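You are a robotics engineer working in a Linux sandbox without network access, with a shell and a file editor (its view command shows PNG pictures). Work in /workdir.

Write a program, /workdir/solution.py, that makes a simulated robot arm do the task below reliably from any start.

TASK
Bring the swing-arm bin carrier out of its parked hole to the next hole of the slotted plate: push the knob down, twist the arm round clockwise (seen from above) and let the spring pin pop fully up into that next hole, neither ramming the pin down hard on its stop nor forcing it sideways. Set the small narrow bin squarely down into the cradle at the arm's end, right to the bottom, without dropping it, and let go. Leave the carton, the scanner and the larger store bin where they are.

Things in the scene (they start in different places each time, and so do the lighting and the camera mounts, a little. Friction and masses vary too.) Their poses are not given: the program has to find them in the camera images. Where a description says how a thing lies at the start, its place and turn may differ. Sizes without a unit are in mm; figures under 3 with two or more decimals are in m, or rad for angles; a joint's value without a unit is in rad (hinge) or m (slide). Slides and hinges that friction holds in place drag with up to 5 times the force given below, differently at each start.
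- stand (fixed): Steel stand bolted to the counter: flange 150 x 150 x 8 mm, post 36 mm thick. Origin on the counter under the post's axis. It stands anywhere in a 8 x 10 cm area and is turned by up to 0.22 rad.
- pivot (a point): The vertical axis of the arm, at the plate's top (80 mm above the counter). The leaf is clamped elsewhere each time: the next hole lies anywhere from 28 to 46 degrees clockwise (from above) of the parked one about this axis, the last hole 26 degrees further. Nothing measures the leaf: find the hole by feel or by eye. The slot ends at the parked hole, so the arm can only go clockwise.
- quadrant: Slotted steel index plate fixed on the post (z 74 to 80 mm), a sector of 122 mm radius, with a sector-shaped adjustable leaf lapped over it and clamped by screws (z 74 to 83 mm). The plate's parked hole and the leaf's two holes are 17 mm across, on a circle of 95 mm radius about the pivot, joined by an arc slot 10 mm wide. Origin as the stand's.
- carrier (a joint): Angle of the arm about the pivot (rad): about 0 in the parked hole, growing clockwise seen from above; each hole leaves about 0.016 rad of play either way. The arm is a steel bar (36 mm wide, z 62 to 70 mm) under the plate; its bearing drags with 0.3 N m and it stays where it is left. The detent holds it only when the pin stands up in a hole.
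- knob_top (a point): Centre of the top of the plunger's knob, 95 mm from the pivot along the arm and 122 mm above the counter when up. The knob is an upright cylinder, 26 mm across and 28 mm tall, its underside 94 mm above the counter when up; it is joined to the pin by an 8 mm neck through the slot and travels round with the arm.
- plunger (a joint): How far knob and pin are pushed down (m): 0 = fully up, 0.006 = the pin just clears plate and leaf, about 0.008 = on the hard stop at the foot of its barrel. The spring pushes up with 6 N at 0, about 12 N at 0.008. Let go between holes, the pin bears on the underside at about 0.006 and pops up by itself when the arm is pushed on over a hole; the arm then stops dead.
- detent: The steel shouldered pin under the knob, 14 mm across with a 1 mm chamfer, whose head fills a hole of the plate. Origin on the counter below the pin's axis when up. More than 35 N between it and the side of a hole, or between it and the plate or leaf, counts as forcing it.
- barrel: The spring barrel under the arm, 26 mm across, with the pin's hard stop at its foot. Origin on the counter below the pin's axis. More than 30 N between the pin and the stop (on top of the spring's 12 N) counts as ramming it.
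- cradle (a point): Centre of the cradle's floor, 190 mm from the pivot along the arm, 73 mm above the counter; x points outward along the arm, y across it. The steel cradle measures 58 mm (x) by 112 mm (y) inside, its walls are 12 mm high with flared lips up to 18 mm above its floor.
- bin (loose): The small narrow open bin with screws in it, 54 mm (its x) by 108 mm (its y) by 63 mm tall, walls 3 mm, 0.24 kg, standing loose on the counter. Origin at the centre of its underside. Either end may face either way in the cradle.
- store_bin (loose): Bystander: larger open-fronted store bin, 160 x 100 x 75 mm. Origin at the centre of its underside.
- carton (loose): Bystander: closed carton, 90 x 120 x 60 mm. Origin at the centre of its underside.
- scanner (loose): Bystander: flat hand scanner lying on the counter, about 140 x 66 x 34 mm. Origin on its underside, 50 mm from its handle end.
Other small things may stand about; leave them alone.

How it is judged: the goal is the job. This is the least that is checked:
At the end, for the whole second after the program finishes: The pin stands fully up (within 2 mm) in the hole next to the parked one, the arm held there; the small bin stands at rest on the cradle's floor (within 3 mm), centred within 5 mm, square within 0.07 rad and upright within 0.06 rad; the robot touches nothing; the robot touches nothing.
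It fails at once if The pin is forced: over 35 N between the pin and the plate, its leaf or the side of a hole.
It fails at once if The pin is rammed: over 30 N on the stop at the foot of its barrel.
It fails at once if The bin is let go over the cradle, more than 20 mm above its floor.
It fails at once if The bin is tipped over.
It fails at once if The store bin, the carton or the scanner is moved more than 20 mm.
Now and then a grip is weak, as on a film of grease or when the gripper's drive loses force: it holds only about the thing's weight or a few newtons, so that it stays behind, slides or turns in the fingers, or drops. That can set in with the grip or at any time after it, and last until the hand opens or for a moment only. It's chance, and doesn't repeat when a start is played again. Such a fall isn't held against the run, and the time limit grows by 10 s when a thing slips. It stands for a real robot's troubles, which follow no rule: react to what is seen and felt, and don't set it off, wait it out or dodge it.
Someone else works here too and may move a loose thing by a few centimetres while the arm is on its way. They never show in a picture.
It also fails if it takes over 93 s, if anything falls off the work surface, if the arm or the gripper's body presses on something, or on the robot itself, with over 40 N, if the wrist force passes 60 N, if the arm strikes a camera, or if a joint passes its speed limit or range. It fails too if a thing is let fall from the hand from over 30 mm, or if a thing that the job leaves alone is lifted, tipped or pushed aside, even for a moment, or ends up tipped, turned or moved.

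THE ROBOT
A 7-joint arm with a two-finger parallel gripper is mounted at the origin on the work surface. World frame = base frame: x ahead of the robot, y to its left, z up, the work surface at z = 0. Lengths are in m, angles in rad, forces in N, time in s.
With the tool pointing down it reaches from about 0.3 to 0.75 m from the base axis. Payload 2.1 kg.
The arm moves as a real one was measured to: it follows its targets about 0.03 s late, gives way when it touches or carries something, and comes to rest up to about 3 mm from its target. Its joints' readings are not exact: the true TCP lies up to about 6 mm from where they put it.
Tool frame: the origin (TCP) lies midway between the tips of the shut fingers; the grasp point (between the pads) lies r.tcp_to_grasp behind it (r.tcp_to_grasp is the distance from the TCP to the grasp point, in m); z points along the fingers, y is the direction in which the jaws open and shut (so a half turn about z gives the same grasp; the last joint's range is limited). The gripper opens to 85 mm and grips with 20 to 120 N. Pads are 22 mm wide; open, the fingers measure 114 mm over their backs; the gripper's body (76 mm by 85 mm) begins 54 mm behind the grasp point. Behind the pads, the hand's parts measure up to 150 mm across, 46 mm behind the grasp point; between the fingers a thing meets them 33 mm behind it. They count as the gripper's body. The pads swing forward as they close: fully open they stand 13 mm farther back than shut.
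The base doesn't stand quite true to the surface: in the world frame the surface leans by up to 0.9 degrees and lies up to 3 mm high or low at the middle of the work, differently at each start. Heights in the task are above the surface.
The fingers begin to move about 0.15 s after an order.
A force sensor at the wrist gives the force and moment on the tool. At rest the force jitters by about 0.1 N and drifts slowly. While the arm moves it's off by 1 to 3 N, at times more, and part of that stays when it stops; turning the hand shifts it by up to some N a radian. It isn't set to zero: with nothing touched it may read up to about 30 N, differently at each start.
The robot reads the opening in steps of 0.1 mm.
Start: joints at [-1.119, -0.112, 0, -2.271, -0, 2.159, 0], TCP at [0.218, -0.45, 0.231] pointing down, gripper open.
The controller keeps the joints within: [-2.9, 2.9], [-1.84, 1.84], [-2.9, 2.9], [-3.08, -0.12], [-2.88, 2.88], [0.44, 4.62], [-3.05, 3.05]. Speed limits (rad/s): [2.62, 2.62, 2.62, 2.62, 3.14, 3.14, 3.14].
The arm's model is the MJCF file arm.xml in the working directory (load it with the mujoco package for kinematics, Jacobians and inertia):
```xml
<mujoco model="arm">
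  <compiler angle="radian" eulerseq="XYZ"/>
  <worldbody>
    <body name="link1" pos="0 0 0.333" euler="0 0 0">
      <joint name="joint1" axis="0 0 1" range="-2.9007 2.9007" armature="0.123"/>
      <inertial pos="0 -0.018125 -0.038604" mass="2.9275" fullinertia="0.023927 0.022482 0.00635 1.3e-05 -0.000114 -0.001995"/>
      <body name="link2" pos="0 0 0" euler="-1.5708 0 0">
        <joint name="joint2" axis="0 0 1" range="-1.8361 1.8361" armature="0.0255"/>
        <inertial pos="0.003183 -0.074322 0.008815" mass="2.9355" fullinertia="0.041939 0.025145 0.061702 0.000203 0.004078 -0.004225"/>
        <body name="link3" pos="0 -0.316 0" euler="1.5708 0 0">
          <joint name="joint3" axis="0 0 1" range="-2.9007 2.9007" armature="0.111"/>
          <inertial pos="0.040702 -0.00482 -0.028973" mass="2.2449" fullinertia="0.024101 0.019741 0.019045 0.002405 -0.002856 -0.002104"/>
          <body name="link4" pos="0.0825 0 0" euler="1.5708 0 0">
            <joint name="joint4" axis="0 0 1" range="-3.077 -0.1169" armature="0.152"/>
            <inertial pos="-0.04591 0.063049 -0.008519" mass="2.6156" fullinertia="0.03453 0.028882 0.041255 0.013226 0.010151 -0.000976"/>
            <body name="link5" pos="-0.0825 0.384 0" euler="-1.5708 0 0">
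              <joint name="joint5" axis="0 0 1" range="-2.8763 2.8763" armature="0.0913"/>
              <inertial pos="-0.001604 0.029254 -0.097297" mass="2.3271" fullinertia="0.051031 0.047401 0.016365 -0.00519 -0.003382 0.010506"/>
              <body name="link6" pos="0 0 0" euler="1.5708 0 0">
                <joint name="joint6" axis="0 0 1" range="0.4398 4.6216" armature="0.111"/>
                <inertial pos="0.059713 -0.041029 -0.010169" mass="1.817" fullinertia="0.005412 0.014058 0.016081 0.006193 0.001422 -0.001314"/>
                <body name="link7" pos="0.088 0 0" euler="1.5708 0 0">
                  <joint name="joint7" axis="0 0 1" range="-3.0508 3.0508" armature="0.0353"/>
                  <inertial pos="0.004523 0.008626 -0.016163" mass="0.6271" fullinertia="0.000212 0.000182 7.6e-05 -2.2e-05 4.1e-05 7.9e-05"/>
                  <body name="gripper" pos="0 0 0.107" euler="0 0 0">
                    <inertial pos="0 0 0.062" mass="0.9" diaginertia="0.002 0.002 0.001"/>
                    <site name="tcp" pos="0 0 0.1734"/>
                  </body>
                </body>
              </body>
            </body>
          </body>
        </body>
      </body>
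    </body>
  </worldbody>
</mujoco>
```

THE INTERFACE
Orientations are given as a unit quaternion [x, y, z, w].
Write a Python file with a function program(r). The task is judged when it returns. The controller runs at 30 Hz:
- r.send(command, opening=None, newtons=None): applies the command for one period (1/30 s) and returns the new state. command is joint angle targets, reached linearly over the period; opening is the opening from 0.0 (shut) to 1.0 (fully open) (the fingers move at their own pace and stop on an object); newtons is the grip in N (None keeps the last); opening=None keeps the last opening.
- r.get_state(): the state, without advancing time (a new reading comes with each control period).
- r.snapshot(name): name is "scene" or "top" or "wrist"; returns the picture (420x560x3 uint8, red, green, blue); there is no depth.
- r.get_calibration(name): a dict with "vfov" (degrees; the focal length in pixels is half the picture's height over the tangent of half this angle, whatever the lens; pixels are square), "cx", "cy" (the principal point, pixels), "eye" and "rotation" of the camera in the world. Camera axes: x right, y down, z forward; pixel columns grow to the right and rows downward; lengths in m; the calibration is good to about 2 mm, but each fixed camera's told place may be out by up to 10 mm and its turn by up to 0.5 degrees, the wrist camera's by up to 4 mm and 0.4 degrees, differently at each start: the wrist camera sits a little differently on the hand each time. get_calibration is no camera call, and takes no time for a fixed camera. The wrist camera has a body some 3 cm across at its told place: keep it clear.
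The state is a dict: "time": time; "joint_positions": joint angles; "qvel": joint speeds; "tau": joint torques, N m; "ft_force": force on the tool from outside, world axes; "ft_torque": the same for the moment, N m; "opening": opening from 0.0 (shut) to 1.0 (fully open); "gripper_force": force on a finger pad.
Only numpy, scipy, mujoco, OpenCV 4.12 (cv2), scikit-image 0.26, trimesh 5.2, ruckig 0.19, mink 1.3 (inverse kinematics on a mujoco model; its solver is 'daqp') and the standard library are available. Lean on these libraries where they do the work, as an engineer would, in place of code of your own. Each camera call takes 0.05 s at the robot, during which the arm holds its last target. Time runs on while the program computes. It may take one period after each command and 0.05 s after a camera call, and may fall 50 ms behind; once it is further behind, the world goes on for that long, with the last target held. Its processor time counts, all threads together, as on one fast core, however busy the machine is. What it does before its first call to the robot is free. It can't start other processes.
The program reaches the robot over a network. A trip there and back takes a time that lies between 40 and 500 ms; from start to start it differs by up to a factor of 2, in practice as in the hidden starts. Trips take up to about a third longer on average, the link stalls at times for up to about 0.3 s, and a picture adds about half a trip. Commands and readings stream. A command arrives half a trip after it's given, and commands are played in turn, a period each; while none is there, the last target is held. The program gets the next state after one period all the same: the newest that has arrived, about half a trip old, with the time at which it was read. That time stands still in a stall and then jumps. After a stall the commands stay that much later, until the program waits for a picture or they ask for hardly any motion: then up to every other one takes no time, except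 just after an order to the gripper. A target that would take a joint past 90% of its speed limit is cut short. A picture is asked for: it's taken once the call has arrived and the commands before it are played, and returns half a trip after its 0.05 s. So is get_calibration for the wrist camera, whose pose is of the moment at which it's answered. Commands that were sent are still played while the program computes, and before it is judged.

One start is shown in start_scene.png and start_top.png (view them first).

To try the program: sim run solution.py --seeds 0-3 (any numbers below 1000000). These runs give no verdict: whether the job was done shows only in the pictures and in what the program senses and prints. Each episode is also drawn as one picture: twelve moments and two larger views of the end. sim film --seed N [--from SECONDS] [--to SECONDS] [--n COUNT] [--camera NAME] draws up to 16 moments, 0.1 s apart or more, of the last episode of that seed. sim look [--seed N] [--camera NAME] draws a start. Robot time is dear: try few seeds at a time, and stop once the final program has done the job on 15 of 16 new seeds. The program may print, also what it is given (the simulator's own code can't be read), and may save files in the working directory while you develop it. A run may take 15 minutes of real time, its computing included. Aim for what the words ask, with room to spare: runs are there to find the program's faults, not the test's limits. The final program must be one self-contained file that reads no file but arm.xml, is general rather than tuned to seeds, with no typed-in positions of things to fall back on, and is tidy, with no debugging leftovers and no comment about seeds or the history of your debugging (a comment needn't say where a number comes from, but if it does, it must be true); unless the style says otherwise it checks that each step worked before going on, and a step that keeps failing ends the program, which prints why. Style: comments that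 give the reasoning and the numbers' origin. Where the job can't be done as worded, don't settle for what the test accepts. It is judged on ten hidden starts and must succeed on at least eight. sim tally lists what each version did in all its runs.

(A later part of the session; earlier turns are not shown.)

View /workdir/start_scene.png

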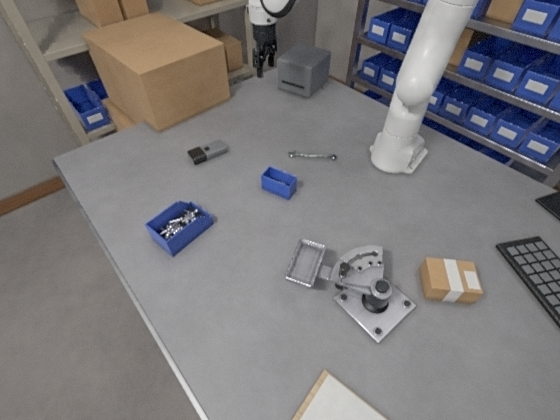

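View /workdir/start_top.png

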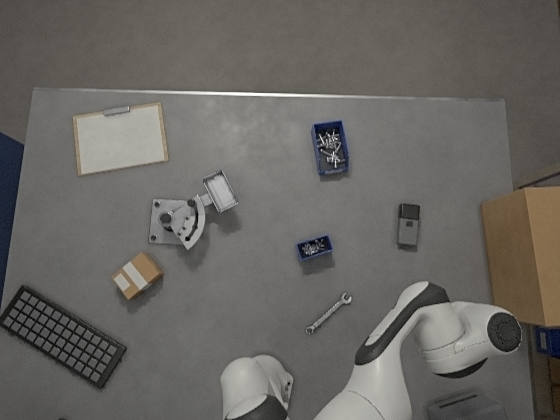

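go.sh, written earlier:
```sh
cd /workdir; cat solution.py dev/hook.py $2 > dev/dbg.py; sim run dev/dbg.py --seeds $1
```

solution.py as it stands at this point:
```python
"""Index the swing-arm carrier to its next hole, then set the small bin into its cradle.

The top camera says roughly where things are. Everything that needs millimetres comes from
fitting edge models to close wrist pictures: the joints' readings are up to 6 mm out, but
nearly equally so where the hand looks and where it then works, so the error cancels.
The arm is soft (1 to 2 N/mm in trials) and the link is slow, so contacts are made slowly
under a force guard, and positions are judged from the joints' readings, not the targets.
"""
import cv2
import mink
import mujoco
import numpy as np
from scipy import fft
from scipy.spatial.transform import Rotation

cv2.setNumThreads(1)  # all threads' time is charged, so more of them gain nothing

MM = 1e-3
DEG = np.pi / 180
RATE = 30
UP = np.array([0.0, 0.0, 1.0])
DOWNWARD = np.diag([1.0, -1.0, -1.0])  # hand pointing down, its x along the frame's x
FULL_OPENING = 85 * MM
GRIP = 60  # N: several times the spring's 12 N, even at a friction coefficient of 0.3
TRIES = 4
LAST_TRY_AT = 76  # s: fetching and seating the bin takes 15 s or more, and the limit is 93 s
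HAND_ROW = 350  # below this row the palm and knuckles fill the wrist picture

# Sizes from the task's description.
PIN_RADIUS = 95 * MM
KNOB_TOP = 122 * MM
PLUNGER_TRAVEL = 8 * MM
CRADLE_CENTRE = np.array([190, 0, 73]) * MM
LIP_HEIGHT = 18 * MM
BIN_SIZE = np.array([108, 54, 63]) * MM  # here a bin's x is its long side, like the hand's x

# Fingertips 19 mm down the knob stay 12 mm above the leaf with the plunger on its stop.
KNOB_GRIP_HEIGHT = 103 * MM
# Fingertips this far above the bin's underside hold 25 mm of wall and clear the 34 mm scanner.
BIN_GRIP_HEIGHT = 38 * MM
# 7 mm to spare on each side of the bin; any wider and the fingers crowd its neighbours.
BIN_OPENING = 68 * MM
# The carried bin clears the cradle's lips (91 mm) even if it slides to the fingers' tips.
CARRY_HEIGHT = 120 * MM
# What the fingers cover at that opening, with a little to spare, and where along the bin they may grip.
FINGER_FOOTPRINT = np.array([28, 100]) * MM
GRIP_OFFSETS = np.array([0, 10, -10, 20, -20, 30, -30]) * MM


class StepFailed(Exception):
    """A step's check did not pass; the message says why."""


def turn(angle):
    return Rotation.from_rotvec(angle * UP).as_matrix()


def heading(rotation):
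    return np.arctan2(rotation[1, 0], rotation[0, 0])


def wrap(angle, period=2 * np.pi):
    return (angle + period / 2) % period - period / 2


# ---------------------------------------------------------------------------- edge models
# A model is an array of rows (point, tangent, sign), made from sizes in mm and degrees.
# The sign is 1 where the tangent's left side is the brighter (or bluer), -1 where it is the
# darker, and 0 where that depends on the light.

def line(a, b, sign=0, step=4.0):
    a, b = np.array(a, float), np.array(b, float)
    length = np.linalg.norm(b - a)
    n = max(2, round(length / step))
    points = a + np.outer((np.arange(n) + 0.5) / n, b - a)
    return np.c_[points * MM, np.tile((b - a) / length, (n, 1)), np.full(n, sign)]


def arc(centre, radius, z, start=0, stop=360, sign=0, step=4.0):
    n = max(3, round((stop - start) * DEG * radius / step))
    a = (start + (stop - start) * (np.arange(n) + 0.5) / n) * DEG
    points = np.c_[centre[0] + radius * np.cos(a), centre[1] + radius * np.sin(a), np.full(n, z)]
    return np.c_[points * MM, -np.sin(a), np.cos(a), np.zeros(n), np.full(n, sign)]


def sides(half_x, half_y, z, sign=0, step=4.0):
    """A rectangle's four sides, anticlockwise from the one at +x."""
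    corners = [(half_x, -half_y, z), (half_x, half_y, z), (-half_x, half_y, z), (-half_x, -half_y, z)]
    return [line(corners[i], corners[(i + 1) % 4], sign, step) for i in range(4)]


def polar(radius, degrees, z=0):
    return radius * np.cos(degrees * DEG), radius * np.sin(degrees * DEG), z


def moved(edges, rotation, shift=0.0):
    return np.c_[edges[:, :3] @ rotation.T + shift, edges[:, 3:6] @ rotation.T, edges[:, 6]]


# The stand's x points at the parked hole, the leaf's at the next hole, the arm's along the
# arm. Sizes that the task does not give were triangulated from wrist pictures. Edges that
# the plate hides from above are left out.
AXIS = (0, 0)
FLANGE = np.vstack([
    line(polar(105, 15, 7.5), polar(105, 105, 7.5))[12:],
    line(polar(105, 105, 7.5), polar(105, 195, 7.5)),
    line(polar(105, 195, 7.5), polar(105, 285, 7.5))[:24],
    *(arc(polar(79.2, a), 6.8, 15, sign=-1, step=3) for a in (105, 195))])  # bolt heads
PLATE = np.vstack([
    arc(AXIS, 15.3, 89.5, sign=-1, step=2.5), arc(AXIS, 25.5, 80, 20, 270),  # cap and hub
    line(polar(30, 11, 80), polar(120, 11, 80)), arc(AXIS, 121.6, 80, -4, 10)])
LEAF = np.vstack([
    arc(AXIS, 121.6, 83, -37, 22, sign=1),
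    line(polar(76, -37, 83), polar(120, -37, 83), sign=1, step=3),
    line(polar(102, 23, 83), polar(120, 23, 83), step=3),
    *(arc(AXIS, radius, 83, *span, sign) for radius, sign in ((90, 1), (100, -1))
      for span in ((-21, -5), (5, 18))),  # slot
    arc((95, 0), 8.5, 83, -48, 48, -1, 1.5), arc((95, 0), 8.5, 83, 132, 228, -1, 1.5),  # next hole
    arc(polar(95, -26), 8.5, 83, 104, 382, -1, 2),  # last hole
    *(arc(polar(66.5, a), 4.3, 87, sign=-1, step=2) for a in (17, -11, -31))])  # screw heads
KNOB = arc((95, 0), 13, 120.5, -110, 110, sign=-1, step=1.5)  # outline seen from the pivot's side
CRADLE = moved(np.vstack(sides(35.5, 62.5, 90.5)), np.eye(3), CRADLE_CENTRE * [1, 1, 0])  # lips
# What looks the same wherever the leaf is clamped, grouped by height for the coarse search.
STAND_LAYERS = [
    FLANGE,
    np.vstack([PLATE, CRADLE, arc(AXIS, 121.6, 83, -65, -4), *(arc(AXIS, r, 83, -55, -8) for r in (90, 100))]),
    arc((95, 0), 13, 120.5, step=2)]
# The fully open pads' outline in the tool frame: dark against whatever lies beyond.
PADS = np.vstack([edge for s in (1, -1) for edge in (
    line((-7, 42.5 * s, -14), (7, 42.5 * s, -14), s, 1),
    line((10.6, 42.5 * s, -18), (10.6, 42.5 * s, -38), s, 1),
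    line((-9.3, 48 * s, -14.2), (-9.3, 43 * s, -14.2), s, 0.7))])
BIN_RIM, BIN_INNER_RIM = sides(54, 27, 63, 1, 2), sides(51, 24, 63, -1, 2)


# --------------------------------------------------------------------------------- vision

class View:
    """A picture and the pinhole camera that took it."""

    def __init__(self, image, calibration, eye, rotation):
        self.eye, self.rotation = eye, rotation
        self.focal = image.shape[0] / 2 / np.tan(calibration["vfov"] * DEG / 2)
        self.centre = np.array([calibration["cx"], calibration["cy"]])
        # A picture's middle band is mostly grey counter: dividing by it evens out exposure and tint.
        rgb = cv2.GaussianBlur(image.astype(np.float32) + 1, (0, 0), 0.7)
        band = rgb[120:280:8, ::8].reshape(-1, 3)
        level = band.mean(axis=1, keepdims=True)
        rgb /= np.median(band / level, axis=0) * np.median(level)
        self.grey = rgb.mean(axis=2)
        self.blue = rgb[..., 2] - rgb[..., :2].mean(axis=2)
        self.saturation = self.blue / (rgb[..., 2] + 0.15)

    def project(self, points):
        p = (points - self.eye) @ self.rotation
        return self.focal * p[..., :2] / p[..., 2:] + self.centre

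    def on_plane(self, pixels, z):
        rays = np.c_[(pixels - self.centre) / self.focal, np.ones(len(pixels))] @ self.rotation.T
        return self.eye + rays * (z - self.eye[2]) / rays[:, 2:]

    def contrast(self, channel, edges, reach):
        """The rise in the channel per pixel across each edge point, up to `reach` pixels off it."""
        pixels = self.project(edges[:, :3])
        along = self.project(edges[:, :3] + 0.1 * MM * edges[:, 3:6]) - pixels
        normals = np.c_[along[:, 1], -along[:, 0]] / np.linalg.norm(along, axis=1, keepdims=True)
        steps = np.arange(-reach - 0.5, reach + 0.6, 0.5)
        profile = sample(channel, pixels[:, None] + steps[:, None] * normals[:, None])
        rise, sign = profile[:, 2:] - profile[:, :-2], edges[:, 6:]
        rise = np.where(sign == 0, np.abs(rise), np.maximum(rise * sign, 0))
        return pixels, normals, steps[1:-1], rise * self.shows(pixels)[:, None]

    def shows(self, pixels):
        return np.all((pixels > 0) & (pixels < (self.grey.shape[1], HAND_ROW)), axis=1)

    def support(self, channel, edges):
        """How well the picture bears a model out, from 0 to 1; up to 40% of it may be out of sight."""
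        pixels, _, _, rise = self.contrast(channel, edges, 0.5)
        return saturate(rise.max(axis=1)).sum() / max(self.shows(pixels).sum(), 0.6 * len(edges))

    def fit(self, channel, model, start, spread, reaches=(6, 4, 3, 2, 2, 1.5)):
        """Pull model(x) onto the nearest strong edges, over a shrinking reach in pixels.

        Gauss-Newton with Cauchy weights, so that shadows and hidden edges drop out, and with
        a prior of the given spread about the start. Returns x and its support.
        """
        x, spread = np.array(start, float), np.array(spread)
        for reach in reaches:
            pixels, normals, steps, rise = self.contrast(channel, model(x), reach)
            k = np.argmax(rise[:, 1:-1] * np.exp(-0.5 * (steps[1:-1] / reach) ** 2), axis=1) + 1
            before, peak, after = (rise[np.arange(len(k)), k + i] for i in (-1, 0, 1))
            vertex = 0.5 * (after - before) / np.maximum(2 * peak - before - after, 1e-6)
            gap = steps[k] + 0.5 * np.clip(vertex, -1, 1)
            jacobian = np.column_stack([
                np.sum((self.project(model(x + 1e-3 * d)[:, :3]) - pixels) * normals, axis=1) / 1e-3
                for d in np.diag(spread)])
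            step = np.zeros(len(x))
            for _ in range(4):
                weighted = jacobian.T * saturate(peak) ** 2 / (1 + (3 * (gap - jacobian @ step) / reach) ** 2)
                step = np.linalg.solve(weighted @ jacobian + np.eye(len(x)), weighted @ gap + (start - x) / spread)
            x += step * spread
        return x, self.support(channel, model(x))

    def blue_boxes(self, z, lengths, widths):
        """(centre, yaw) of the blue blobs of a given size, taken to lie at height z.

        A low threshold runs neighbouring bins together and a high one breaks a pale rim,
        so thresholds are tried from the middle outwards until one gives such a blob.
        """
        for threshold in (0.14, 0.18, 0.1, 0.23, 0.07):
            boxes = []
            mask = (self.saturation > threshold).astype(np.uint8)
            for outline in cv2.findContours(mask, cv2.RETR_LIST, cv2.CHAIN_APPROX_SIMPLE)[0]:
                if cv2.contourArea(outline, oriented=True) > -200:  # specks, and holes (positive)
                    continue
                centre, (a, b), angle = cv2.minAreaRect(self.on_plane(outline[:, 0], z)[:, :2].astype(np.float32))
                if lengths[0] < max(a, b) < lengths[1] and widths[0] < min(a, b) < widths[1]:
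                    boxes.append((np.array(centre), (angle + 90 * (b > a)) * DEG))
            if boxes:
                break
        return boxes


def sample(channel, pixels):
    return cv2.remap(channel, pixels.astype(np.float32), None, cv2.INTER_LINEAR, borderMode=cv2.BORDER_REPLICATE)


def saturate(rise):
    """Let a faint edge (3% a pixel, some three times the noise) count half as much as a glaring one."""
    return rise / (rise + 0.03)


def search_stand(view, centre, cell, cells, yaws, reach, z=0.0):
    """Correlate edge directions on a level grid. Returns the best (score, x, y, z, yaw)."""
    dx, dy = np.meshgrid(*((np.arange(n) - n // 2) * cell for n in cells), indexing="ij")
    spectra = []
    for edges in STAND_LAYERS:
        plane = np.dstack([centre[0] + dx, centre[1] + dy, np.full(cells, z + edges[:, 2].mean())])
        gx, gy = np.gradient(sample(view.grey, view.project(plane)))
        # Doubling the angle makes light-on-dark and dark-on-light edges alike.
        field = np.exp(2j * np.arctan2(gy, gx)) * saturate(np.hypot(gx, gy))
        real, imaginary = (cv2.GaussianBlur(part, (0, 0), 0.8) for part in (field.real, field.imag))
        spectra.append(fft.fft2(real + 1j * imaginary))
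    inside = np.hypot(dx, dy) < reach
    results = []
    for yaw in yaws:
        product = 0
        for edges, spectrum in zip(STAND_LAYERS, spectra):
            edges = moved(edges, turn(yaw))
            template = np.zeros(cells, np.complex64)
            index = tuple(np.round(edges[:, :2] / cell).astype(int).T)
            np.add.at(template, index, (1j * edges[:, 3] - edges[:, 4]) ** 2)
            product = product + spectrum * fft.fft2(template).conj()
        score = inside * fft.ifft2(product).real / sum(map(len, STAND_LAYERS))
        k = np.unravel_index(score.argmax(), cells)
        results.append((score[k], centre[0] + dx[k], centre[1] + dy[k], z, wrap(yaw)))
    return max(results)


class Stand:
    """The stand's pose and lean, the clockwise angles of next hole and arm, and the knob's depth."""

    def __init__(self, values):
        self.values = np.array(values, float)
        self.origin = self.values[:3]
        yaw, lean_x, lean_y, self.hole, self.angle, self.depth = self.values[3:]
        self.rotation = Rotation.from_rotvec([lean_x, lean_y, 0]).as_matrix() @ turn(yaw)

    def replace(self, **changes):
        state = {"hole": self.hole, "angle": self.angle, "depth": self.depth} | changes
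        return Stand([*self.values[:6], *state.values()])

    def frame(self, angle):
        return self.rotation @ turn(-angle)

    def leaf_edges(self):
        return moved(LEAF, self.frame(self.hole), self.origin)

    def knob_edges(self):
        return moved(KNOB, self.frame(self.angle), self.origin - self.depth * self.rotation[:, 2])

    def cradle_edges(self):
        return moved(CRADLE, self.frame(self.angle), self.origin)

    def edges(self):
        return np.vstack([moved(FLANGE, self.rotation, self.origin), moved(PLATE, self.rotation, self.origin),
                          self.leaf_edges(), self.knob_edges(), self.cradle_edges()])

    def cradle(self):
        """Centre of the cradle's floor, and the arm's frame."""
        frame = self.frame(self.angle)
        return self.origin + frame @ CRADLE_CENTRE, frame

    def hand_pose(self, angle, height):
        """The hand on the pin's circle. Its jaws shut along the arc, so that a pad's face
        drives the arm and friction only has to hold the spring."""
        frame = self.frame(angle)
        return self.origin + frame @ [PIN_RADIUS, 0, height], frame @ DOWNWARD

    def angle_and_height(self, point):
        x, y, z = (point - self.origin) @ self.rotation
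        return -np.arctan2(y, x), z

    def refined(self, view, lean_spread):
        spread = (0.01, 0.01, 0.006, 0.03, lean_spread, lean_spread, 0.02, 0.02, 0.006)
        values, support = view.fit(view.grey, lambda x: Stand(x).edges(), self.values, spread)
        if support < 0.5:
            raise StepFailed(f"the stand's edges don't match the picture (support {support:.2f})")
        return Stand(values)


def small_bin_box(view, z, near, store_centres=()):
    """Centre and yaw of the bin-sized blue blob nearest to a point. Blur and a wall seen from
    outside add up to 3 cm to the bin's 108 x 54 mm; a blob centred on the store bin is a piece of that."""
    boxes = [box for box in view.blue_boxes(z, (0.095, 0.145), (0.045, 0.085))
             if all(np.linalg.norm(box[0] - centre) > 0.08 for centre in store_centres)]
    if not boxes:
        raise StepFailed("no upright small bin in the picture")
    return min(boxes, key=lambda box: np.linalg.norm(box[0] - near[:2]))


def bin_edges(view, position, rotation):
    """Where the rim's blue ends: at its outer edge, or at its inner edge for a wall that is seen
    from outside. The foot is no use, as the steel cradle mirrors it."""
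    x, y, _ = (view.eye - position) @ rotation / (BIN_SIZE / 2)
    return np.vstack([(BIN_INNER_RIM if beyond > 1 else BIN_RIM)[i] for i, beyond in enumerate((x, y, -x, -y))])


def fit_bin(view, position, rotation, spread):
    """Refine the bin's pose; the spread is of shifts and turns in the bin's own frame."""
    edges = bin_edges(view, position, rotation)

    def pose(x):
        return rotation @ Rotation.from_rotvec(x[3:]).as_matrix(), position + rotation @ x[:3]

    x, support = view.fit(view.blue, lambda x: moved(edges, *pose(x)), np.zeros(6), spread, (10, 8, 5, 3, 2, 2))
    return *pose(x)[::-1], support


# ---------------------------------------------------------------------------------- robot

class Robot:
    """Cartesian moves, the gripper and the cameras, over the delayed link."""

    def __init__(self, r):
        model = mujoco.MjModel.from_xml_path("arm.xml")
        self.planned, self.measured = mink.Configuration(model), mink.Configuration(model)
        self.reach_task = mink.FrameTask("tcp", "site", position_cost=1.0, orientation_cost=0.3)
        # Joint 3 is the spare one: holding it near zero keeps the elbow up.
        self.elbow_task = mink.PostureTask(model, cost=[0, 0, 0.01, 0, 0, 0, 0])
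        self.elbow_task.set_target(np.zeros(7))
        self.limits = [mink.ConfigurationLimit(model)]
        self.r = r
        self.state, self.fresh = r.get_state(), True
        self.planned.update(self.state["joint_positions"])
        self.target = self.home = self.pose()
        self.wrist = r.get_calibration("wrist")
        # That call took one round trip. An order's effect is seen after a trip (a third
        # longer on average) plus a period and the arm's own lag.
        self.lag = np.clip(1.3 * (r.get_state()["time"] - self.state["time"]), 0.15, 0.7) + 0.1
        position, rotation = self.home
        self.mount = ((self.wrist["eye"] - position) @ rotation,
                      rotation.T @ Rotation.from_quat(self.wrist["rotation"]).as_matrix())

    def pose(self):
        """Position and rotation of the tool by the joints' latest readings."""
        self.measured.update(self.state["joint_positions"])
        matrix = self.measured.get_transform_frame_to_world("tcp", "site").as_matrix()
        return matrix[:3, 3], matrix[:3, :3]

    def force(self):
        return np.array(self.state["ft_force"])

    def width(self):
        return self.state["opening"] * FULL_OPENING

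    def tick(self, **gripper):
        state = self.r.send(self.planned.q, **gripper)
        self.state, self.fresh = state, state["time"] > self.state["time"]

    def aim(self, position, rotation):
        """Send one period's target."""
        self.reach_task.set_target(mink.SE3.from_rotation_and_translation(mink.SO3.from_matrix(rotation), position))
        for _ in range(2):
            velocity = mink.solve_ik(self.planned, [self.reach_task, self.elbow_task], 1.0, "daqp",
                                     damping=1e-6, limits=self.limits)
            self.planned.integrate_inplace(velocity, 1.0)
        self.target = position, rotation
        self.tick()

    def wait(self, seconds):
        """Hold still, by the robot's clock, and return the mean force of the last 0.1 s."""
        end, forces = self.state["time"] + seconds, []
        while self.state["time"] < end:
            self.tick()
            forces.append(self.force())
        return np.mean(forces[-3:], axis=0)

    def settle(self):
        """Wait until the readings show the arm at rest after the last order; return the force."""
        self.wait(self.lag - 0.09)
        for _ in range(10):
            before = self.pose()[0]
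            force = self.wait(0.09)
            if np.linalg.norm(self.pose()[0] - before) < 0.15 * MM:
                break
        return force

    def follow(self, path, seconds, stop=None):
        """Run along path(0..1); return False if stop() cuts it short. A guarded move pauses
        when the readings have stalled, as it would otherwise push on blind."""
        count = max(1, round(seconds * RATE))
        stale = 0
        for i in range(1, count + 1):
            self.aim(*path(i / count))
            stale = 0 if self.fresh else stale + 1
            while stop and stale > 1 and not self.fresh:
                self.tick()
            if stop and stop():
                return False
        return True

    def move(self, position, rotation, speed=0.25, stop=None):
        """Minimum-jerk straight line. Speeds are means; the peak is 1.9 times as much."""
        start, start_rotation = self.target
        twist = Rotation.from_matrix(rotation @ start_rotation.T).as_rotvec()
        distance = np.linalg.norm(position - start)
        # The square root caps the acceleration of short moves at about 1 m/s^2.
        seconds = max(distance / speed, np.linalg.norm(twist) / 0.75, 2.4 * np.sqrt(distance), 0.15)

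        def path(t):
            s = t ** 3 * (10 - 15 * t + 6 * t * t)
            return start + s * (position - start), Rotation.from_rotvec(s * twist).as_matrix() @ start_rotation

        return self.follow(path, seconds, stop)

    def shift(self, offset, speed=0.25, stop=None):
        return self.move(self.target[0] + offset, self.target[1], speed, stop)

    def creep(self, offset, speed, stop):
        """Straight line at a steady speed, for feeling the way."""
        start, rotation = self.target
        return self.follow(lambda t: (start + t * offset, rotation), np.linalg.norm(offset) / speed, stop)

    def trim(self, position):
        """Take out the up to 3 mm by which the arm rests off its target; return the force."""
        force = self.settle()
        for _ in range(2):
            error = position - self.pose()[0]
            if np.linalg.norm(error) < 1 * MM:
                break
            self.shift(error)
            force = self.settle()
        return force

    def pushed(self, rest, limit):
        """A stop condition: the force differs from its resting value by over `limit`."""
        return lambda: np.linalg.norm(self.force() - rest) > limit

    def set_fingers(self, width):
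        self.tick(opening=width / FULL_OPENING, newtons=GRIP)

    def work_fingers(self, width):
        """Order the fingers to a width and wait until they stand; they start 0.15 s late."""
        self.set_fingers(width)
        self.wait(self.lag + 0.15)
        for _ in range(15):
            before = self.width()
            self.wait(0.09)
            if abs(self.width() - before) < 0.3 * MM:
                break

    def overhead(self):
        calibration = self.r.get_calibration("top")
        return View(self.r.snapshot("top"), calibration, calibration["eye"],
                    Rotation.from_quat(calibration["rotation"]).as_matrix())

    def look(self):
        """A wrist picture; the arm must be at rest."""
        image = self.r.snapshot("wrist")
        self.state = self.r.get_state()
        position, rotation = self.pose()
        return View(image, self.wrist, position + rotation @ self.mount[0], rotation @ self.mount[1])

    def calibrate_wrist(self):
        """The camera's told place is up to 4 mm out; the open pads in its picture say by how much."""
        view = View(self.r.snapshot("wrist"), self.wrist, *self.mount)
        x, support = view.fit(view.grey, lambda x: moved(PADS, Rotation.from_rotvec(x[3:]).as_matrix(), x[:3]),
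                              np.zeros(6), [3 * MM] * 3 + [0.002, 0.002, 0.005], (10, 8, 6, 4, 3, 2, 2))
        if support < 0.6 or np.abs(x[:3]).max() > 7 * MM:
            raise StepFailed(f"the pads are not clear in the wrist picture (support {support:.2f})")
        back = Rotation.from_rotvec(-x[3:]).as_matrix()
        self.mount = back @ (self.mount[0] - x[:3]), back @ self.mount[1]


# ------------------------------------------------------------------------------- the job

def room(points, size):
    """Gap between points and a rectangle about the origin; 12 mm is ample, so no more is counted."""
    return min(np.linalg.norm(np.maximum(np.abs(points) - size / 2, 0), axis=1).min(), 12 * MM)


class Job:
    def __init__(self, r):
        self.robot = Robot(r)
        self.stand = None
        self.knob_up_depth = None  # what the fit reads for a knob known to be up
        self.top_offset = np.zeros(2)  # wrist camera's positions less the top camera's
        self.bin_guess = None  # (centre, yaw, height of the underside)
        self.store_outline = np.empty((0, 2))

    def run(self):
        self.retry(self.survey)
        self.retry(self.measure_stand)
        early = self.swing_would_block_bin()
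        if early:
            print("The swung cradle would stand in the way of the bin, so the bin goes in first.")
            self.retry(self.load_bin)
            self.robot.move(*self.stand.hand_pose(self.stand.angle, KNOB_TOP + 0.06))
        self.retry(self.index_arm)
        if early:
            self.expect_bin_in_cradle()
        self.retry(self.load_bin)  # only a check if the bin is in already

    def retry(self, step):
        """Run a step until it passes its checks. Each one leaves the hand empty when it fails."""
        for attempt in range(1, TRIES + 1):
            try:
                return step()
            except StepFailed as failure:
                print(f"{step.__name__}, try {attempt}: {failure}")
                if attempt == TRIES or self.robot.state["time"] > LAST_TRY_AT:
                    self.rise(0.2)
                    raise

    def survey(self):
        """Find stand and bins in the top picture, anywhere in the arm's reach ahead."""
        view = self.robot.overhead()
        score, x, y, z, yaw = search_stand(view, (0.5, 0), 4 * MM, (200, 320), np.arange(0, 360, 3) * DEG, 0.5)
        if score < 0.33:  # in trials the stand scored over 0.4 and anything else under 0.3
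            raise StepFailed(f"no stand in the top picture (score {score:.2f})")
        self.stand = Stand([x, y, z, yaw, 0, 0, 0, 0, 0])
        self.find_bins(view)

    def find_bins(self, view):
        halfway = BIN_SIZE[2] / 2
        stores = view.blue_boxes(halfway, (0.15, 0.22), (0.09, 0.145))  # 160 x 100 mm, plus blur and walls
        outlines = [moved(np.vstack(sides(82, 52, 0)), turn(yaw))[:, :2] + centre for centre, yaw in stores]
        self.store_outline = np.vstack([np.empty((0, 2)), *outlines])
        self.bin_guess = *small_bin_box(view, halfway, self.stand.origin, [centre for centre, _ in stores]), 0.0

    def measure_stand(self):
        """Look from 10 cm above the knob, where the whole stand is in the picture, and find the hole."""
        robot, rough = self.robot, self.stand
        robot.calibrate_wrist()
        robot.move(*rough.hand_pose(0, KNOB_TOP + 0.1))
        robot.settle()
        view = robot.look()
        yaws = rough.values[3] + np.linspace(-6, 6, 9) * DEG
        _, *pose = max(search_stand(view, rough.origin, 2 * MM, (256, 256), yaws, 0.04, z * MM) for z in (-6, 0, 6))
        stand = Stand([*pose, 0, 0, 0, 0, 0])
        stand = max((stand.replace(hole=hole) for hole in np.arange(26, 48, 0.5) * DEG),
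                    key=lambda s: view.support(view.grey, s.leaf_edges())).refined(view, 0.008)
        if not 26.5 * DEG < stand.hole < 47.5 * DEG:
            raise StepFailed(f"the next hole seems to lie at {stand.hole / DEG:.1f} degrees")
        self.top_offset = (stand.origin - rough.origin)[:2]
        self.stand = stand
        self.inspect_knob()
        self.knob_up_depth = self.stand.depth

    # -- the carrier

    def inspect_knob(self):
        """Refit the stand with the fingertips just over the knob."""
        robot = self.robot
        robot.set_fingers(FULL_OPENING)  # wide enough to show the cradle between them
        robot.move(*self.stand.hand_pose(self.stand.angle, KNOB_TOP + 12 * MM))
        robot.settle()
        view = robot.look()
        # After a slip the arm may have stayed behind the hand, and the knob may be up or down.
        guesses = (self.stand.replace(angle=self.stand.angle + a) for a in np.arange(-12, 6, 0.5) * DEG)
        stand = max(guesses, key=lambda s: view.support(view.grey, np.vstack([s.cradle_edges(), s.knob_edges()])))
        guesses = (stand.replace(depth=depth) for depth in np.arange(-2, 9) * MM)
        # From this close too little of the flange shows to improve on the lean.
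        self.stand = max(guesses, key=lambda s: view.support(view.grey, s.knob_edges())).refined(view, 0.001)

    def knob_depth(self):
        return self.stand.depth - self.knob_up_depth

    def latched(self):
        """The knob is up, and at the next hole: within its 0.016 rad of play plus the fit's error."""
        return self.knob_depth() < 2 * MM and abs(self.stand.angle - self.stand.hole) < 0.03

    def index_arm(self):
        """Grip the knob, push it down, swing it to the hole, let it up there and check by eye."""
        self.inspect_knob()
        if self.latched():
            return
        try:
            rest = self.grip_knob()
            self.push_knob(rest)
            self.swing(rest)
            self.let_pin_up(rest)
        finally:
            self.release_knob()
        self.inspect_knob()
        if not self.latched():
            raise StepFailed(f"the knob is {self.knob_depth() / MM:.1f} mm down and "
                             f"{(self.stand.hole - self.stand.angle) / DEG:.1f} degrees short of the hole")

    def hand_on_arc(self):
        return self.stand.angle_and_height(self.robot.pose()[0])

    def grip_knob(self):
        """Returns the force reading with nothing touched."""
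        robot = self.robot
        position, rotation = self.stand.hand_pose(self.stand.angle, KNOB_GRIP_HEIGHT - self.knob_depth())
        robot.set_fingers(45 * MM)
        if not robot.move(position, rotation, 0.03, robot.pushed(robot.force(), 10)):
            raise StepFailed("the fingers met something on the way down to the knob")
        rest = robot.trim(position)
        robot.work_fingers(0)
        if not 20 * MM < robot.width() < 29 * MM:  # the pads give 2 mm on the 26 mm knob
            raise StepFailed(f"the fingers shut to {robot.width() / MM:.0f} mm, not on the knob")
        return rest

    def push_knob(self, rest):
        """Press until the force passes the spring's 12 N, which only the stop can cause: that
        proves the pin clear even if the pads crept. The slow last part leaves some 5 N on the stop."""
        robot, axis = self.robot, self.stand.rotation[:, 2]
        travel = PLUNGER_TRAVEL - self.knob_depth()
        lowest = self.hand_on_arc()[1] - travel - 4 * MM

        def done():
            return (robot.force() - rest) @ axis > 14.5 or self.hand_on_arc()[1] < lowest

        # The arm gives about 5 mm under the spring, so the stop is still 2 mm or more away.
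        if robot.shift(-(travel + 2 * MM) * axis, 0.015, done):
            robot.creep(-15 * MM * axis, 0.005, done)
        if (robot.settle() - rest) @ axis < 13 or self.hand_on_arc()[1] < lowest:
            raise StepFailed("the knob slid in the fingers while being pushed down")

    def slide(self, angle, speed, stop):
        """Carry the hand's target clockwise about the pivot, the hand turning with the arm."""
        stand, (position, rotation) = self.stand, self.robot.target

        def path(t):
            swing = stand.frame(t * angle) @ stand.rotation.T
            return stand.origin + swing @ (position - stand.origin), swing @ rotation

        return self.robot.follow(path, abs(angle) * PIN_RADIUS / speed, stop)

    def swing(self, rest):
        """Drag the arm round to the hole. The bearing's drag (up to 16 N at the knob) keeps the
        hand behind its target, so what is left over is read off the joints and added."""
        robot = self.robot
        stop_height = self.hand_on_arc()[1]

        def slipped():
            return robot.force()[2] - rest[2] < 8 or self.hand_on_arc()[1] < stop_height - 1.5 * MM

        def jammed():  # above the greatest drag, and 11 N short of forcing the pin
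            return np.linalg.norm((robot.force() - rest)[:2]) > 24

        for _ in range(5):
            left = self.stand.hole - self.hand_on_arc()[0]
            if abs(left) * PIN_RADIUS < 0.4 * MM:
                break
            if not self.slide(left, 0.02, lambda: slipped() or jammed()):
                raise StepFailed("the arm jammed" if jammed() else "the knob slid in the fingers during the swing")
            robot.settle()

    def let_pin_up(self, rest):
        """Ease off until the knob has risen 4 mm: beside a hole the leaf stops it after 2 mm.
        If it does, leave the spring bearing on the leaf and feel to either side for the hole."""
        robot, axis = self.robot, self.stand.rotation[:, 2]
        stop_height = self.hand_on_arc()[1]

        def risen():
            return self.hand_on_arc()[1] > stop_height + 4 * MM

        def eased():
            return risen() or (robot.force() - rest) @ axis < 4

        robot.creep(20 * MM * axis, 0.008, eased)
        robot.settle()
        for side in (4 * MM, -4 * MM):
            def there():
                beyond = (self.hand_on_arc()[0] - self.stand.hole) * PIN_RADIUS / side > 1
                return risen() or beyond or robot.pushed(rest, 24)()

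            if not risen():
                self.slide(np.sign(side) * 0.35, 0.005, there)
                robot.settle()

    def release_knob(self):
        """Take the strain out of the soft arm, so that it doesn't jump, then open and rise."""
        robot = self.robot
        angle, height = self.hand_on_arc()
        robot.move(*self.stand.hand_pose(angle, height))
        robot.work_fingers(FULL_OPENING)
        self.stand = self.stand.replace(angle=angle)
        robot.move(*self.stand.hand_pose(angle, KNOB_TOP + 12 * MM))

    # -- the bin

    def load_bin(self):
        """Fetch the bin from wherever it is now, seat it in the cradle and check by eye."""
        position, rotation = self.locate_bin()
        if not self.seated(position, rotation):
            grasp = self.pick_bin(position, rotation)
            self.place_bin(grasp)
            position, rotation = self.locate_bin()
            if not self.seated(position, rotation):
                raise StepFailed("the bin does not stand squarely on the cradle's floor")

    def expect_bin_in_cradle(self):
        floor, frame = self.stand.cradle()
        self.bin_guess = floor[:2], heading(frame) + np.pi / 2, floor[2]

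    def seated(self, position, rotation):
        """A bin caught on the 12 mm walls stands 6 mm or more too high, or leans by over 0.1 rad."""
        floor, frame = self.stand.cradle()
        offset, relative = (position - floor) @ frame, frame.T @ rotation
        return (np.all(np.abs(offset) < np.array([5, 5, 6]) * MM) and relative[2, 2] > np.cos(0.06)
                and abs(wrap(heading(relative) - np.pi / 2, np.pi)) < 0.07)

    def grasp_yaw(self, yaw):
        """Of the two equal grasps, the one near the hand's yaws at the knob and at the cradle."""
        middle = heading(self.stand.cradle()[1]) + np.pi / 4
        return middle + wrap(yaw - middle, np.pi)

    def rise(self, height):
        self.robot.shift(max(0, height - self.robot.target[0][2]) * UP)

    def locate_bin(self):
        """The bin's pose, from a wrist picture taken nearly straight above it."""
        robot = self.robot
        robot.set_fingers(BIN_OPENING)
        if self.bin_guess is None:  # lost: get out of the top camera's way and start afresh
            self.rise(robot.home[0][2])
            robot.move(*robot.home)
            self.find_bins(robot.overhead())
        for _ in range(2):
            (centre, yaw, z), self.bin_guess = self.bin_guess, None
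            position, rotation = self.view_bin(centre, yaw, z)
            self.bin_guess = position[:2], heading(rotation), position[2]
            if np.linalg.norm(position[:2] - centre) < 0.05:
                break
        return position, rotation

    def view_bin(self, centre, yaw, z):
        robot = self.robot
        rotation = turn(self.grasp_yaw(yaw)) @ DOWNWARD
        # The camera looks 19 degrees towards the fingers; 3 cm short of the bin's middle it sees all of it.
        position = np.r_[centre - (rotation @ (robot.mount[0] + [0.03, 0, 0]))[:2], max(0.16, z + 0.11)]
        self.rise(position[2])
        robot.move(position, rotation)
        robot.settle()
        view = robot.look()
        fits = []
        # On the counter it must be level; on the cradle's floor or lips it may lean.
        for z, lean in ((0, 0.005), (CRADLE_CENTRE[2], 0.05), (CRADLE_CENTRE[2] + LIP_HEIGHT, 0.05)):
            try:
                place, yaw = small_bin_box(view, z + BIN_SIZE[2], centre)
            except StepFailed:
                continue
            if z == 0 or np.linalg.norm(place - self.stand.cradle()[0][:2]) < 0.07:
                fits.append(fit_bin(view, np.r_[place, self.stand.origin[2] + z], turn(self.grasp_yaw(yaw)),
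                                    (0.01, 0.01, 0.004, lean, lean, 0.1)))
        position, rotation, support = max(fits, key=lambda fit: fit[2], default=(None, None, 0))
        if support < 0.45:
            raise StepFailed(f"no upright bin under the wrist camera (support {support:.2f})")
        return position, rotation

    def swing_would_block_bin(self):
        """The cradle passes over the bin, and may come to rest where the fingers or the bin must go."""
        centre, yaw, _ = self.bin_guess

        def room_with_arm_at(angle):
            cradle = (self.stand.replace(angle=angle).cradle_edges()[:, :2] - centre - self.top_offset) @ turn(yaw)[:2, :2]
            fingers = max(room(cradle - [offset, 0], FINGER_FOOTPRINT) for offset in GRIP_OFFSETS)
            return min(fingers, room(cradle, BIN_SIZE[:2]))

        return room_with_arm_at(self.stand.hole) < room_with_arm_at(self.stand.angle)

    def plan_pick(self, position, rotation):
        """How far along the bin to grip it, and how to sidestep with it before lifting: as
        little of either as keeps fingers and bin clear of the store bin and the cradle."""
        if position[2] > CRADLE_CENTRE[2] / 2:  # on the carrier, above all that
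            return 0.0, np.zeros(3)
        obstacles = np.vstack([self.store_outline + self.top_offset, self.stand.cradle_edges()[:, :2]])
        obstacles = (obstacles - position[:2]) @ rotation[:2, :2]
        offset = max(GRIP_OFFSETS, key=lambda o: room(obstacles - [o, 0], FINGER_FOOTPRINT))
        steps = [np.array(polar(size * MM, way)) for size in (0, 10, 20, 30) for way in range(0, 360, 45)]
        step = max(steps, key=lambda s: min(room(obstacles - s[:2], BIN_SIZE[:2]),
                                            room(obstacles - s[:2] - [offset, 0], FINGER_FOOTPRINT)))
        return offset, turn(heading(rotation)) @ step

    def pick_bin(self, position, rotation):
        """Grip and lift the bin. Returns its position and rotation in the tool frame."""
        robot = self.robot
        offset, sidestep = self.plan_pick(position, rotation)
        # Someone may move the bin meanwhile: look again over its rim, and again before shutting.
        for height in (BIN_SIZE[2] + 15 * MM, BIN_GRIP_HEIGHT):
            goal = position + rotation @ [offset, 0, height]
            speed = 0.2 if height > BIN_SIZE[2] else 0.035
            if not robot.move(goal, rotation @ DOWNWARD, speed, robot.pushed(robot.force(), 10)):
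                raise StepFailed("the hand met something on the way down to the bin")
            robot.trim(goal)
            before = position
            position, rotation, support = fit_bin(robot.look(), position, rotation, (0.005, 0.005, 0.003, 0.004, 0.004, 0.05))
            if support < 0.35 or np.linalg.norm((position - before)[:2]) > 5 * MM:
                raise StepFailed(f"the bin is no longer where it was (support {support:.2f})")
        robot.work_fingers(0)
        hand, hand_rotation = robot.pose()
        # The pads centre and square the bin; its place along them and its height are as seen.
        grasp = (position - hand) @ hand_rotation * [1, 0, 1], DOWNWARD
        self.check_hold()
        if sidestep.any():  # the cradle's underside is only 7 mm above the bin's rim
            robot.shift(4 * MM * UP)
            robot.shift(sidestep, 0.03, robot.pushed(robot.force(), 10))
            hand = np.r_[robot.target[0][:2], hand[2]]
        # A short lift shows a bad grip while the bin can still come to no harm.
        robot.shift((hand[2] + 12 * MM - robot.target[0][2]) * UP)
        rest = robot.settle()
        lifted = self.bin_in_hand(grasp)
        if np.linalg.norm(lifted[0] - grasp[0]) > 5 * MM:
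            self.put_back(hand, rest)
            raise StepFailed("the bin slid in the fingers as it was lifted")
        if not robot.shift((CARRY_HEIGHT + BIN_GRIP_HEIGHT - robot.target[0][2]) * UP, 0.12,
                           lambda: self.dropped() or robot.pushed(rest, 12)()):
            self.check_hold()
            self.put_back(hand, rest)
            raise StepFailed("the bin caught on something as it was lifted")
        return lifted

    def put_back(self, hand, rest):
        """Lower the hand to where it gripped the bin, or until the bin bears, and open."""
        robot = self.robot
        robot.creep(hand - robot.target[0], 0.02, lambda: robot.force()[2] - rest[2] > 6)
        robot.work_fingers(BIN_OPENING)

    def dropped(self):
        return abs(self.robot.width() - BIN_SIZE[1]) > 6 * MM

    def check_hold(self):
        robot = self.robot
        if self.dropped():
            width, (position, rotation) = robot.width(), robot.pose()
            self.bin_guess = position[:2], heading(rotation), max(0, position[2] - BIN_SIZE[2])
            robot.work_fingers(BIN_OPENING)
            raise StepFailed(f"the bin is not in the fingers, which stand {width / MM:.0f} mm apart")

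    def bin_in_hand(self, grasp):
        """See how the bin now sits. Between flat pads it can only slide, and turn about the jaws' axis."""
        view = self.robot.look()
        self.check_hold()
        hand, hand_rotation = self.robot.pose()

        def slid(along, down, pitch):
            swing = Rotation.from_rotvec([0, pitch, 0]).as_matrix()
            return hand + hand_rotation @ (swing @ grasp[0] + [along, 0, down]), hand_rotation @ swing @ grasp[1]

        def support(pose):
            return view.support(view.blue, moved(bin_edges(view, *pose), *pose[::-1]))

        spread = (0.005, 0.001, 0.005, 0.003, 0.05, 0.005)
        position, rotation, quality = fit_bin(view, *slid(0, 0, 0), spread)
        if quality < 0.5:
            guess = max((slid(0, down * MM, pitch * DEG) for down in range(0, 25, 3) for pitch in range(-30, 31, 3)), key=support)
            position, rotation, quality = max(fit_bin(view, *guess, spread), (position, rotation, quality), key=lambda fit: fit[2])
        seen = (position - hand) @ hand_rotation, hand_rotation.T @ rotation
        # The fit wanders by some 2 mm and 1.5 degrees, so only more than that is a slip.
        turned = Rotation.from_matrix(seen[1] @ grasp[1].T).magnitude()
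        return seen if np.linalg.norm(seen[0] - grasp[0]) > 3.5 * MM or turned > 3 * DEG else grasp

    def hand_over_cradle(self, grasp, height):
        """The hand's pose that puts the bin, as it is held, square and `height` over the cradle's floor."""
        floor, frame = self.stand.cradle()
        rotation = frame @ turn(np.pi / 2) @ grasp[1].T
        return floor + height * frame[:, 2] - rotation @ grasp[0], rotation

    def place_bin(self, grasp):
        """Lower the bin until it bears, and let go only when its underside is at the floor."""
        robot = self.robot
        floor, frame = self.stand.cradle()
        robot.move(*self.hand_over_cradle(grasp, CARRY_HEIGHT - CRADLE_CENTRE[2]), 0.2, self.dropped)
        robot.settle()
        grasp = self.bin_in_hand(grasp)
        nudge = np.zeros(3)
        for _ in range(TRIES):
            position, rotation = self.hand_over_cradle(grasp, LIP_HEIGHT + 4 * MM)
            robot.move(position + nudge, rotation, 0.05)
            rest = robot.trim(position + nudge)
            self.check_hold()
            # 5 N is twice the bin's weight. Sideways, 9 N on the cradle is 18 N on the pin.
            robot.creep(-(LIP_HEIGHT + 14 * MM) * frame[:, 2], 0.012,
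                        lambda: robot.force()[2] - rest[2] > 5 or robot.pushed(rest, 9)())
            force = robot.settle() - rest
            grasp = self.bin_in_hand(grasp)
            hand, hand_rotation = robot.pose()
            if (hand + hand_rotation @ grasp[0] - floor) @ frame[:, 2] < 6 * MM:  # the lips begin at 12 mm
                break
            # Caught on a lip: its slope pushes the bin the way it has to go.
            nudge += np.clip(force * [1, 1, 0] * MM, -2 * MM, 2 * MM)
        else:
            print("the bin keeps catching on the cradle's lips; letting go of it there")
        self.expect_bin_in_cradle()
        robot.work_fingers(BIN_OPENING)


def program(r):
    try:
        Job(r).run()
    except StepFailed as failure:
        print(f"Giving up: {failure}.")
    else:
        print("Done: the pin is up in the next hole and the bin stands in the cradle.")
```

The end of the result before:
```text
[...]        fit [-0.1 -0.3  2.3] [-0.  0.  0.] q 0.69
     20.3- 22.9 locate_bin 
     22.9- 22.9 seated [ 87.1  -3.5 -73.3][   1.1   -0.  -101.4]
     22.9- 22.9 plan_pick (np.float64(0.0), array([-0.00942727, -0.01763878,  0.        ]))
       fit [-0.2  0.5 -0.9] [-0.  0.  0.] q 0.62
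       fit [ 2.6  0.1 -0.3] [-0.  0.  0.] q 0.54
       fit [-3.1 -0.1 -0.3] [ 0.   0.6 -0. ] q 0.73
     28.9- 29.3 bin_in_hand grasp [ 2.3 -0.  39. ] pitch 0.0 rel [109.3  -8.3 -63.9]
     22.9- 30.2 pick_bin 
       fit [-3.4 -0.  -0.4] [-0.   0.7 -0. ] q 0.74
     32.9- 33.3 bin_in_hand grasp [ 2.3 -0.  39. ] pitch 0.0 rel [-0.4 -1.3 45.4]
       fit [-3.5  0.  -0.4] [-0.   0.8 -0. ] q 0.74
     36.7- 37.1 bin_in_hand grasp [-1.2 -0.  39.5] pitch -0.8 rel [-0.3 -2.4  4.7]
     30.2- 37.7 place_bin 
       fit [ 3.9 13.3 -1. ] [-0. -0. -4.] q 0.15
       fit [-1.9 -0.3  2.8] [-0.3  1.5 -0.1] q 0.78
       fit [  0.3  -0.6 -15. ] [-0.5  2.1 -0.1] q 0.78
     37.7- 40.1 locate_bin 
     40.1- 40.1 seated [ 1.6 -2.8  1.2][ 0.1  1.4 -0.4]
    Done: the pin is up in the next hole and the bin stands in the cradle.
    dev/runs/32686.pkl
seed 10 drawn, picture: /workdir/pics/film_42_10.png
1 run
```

```bash
cd /workdir && python - <<'E'
s=open('solution.py').read()
def rep(a,b):
    global s
    assert s.count(a)==1,a
    s=s.replace(a,b)
a=s.index('        seen = (position - hand)');b=s.index('    def hand_over_cradle')
s=s[:a]+'''        position, rotation = (position - hand) @ hand_rotation, hand_rotation.T @ rotation
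        # The fit places the rim well, but its pitch wanders by 1.5 degrees: only more is a real turn.
        if Rotation.from_matrix(rotation @ grasp[1].T).magnitude() < 3 * DEG:
            return position + (rotation - grasp[1])[:, 2] * BIN_SIZE[2], grasp[1]
        return position, rotation

'''+s[b:]
a=s.index('        nudge = np.zeros(3)');b=s.index('def program')
s=s[:a]+'''        nudge, height = np.zeros(3), LIP_HEIGHT
        for _ in range(TRIES):
            position, rotation = self.hand_over_cradle(grasp, height + 4 * MM)
            robot.move(position + nudge, rotation, 0.05)
            if not nudge.any():
                rest = robot.trim(position)
            self.check_hold()
            # 5 N is twice the bin's weight. Sideways, 9 N on the cradle is 18 N on the pin.
            robot.creep(-(height + 14 * MM) * frame[:, 2], 0.012,
                        lambda: robot.force()[2] - rest[2] > 5 or robot.pushed(rest, 9)())
            force = robot.settle() - rest
            grasp = self.bin_in_hand(grasp)
            hand, hand_rotation = robot.pose()
            before, height = height, (hand + hand_rotation @ grasp[0] - floor) @ frame[:, 2]
            # The floor's height is known to about 3 mm; beyond 2 mm, a second press must confirm it.
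            if height < 2 * MM or (height < 6 * MM and before - height < 1 * MM):
                break
            # A lip or wall pushes the bin the way it has to go, and the arm gives about 1 mm per N.
            nudge += np.clip(force * [1, 1, 0] * MM, -2 * MM, 2 * MM)
        else:
            if height > 6 * MM:
                self.return_bin(grasp)
                raise StepFailed(f"the bin keeps catching {height / MM:.0f} mm above the cradle's floor")
        self.expect_bin_in_cradle()
        robot.work_fingers(BIN_OPENING)

    def return_bin(self, grasp):
        """Stand the bin on the counter where it came from, for a fresh grip."""
        robot = self.robot
        centre, yaw, z = self.bin_guess
        rotation = turn(yaw) @ grasp[1].T
        hand = np.r_[centre, z] - rotation @ grasp[0]
        self.rise(CARRY_HEIGHT + BIN_GRIP_HEIGHT)
        robot.move(np.r_[hand[:2], robot.target[0][2]], rotation, 0.2)
        robot.move(hand + 15 * MM * UP, rotation, 0.1)
        self.put_back(hand, robot.settle())


'''+s[b:]
rep('''            hand = np.r_[robot.target[0][:2], hand[2]]
''','''            hand = np.r_[robot.target[0][:2], hand[2]]
        self.bin_guess = (hand + hand_rotation @ grasp[0])[:2], heading(rotation), position[2]
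''')
open('solution.py','w').write(s)
E
cat > dev/brief.sh <<'E'
grep -E "^seed|peaks|try |Done|Giving|seated|swing |let_pin|pkl|Error|line |swung|plan_pick .*[1-9]\.|0\.0[1-9]" | grep -v " fit \| stand \[" | grep -v "drawn"
E
sh dev/go.sh 20-27 > dev/o1.txt; sh dev/brief.sh < dev/o1.txt
```

```text
seed 20: ran (38.8 s, 0.28 s of it while the program computed)
  peaks (forces smoothed over 0.04 s; joint_speed as a share of its limit): {'wrist_N': 18.94, 'joint_speed': 0.62}; upsets: ['bin was moved 26 mm at 2.0 s']
     10.7- 14.6 swing left 0.1 h 94.2 Fz 18.0 maxz 18.7 maxxy 4.5
     14.6- 16.2 let_pin_up left -0.3 h 99.4 Fz 7.6 maxz 18.2 maxxy 2.3
     21.5- 21.5 seated [147.7 -33.  -74.4][ 1.   0.2 -8.4]
     37.4- 37.4 seated [ 0.5  0.3 -0. ][ 0.8 -0.2 -0.2]
    Done: the pin is up in the next hole and the bin stands in the cradle.
    dev/runs/29676.pkl
seed 21: ran (41.0 s, 0.28 s of it while the program computed)
  peaks (forces smoothed over 0.04 s; joint_speed as a share of its limit): {'wrist_N': 18.9, 'joint_speed': 0.64}
     11.3- 15.3 swing left -0.1 h 94.1 Fz 18.2 maxz 19.3 maxxy 4.2
     15.3- 17.1 let_pin_up left -0.1 h 99.7 Fz 7.6 maxz 18.4 maxxy 1.6
     23.0- 23.0 seated [342.4  72.3 -75.9][ 1.2 -0.4 10.3]
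     39.6- 39.6 seated [ 0.7 -0.9  0.6][ 0.4  0.4 -0.1]
    Done: the pin is up in the next hole and the bin stands in the cradle.
    dev/runs/32547.pkl
seed 22: ran (61.68 s, 0.28 s of it while the program computed)
  peaks (forces smoothed over 0.04 s; joint_speed as a share of its limit): {'wrist_N': 17.92, 'joint_speed': 0.54}
     11.9- 15.8 swing left -0.1 h 93.9 Fz 16.7 maxz 18.0 maxxy 3.7
     15.8- 17.6 let_pin_up left -0.2 h 99.6 Fz 6.7 maxz 16.9 maxxy 2.5
     24.0- 24.0 seated [203.1  35.2 -72.6][ 0.5 -0.6 26.8]
    load_bin, try 1: the bin slid in the fingers as it was lifted
     33.3- 33.3 seated [203.1  34.7 -72.2][ 0.5 -0.6 26.9]
    load_bin, try 2: the bin slid in the fingers as it was lifted
     42.7- 42.7 seated [203.1  34.3 -72.3][ 0.5 -0.6 26.9]
    load_bin, try 3: the bin slid in the fingers as it was lifted
     52.2- 52.2 seated [203.2  34.  -72.5][ 0.5 -0.5 27. ]
    load_bin, try 4: the bin slid in the fingers as it was lifted
    Giving up: the bin slid in the fingers as it was lifted.
    dev/runs/28588.pkl
seed 23: ran (39.3 s, 0.33 s of it while the program computed)
  peaks (forces smoothed over 0.04 s; joint_speed as a share of its limit): {'wrist_N': 18.65, 'joint_speed': 0.38}; upsets: ['bin was moved 27 mm at 1.8 s']
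     10.9- 15.3 swing left 0.1 h 93.7 Fz 17.4 maxz 18.8 maxxy 5.0
     15.3- 16.9 let_pin_up left -0.1 h 98.9 Fz 6.7 maxz 17.5 maxxy 4.5
     21.8- 21.8 seated [169.2  18.6 -74.2][   0.4    0.8 -119.9]
     37.9- 37.9 seated [-0.4 -0.1  0.5][ 0.7 -0.   0.1]
    Done: the pin is up in the next hole and the bin stands in the cradle.
    dev/runs/29128.pkl
seed 24: ran (41.13 s, 0.35 s of it while the program computed)
  peaks (forces smoothed over 0.04 s; joint_speed as a share of its limit): {'wrist_N': 17.49, 'joint_speed': 0.44}; upsets: ['bin was moved 35 mm at 21.1 s']
     11.0- 15.1 swing left -0.1 h 94.1 Fz 16.3 maxz 17.4 maxxy 4.0
     15.1- 16.7 let_pin_up left -0.2 h 99.3 Fz 6.8 maxz 16.4 maxxy 2.4
     22.9- 22.9 seated [502.   87.5 -78.3][ -0.   -0.3 -77. ]
     39.7- 39.7 seated [ 0.1 -1.2  0.4][0.7 0.1 0.1]
    Done: the pin is up in the next hole and the bin stands in the cradle.
    dev/runs/28397.pkl
seed 25: ran (37.03 s, 0.34 s of it while the program computed)
  peaks (forces smoothed over 0.04 s; joint_speed as a share of its limit): {'wrist_N': 18.39, 'joint_speed': 0.57}
     10.3- 13.6 swing left -0.1 h 94.2 Fz 16.7 maxz 18.6 maxxy 4.4
     13.6- 15.2 let_pin_up left -0.3 h 99.3 Fz 7.1 maxz 17.1 maxxy 2.3
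     20.5- 20.5 seated [199.4  50.4 -70.8][ 0.6 -1.  -6. ]
     35.6- 35.6 seated [ 0.6 -0.4  2.1][0.1 0.  0.1]
    Done: the pin is up in the next hole and the bin stands in the cradle.
    dev/runs/29775.pkl
seed 26: ran (38.65 s, 0.26 s of it while the program computed)
  peaks (forces smoothed over 0.04 s; joint_speed as a share of its limit): {'wrist_N': 18.67, 'joint_speed': 0.67}
     10.7- 15.3 swing left -0.1 h 94.1 Fz 17.1 maxz 18.0 maxxy 4.9
     15.3- 17.1 let_pin_up left -0.2 h 99.4 Fz 6.8 maxz 17.4 maxxy 1.7
     22.3- 22.3 seated [224.4 -85.4 -77.2][  1.2   0.2 -13.9]
     37.3- 37.3 seated [ 1.  -0.5 -0.8][ 0.4 -0.2 -0.1]
    Done: the pin is up in the next hole and the bin stands in the cradle.
    dev/runs/31228.pkl
seed 27: ran (38.52 s, 0.33 s of it while the program computed)
  peaks (forces smoothed over 0.04 s; joint_speed as a share of its limit): {'wrist_N': 17.9, 'joint_speed': 0.6}; upsets: ['bin was moved 32 mm at 1.9 s']
     10.6- 15.2 swing left -0.1 h 94.1 Fz 17.2 maxz 18.2 maxxy 4.1
     15.2- 16.8 let_pin_up left -0.2 h 99.3 Fz 7.1 maxz 17.4 maxxy 3.8
     22.0- 22.0 seated [117.7   5.2 -70.8][ -0.5   0.1 -19.9]
     37.1- 37.1 seated [ 0.9 -0.6  1.6][-0.7  0.3 -0.1]
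    Done: the pin is up in the next hole and the bin stands in the cradle.
    dev/runs/27596.pkl
```

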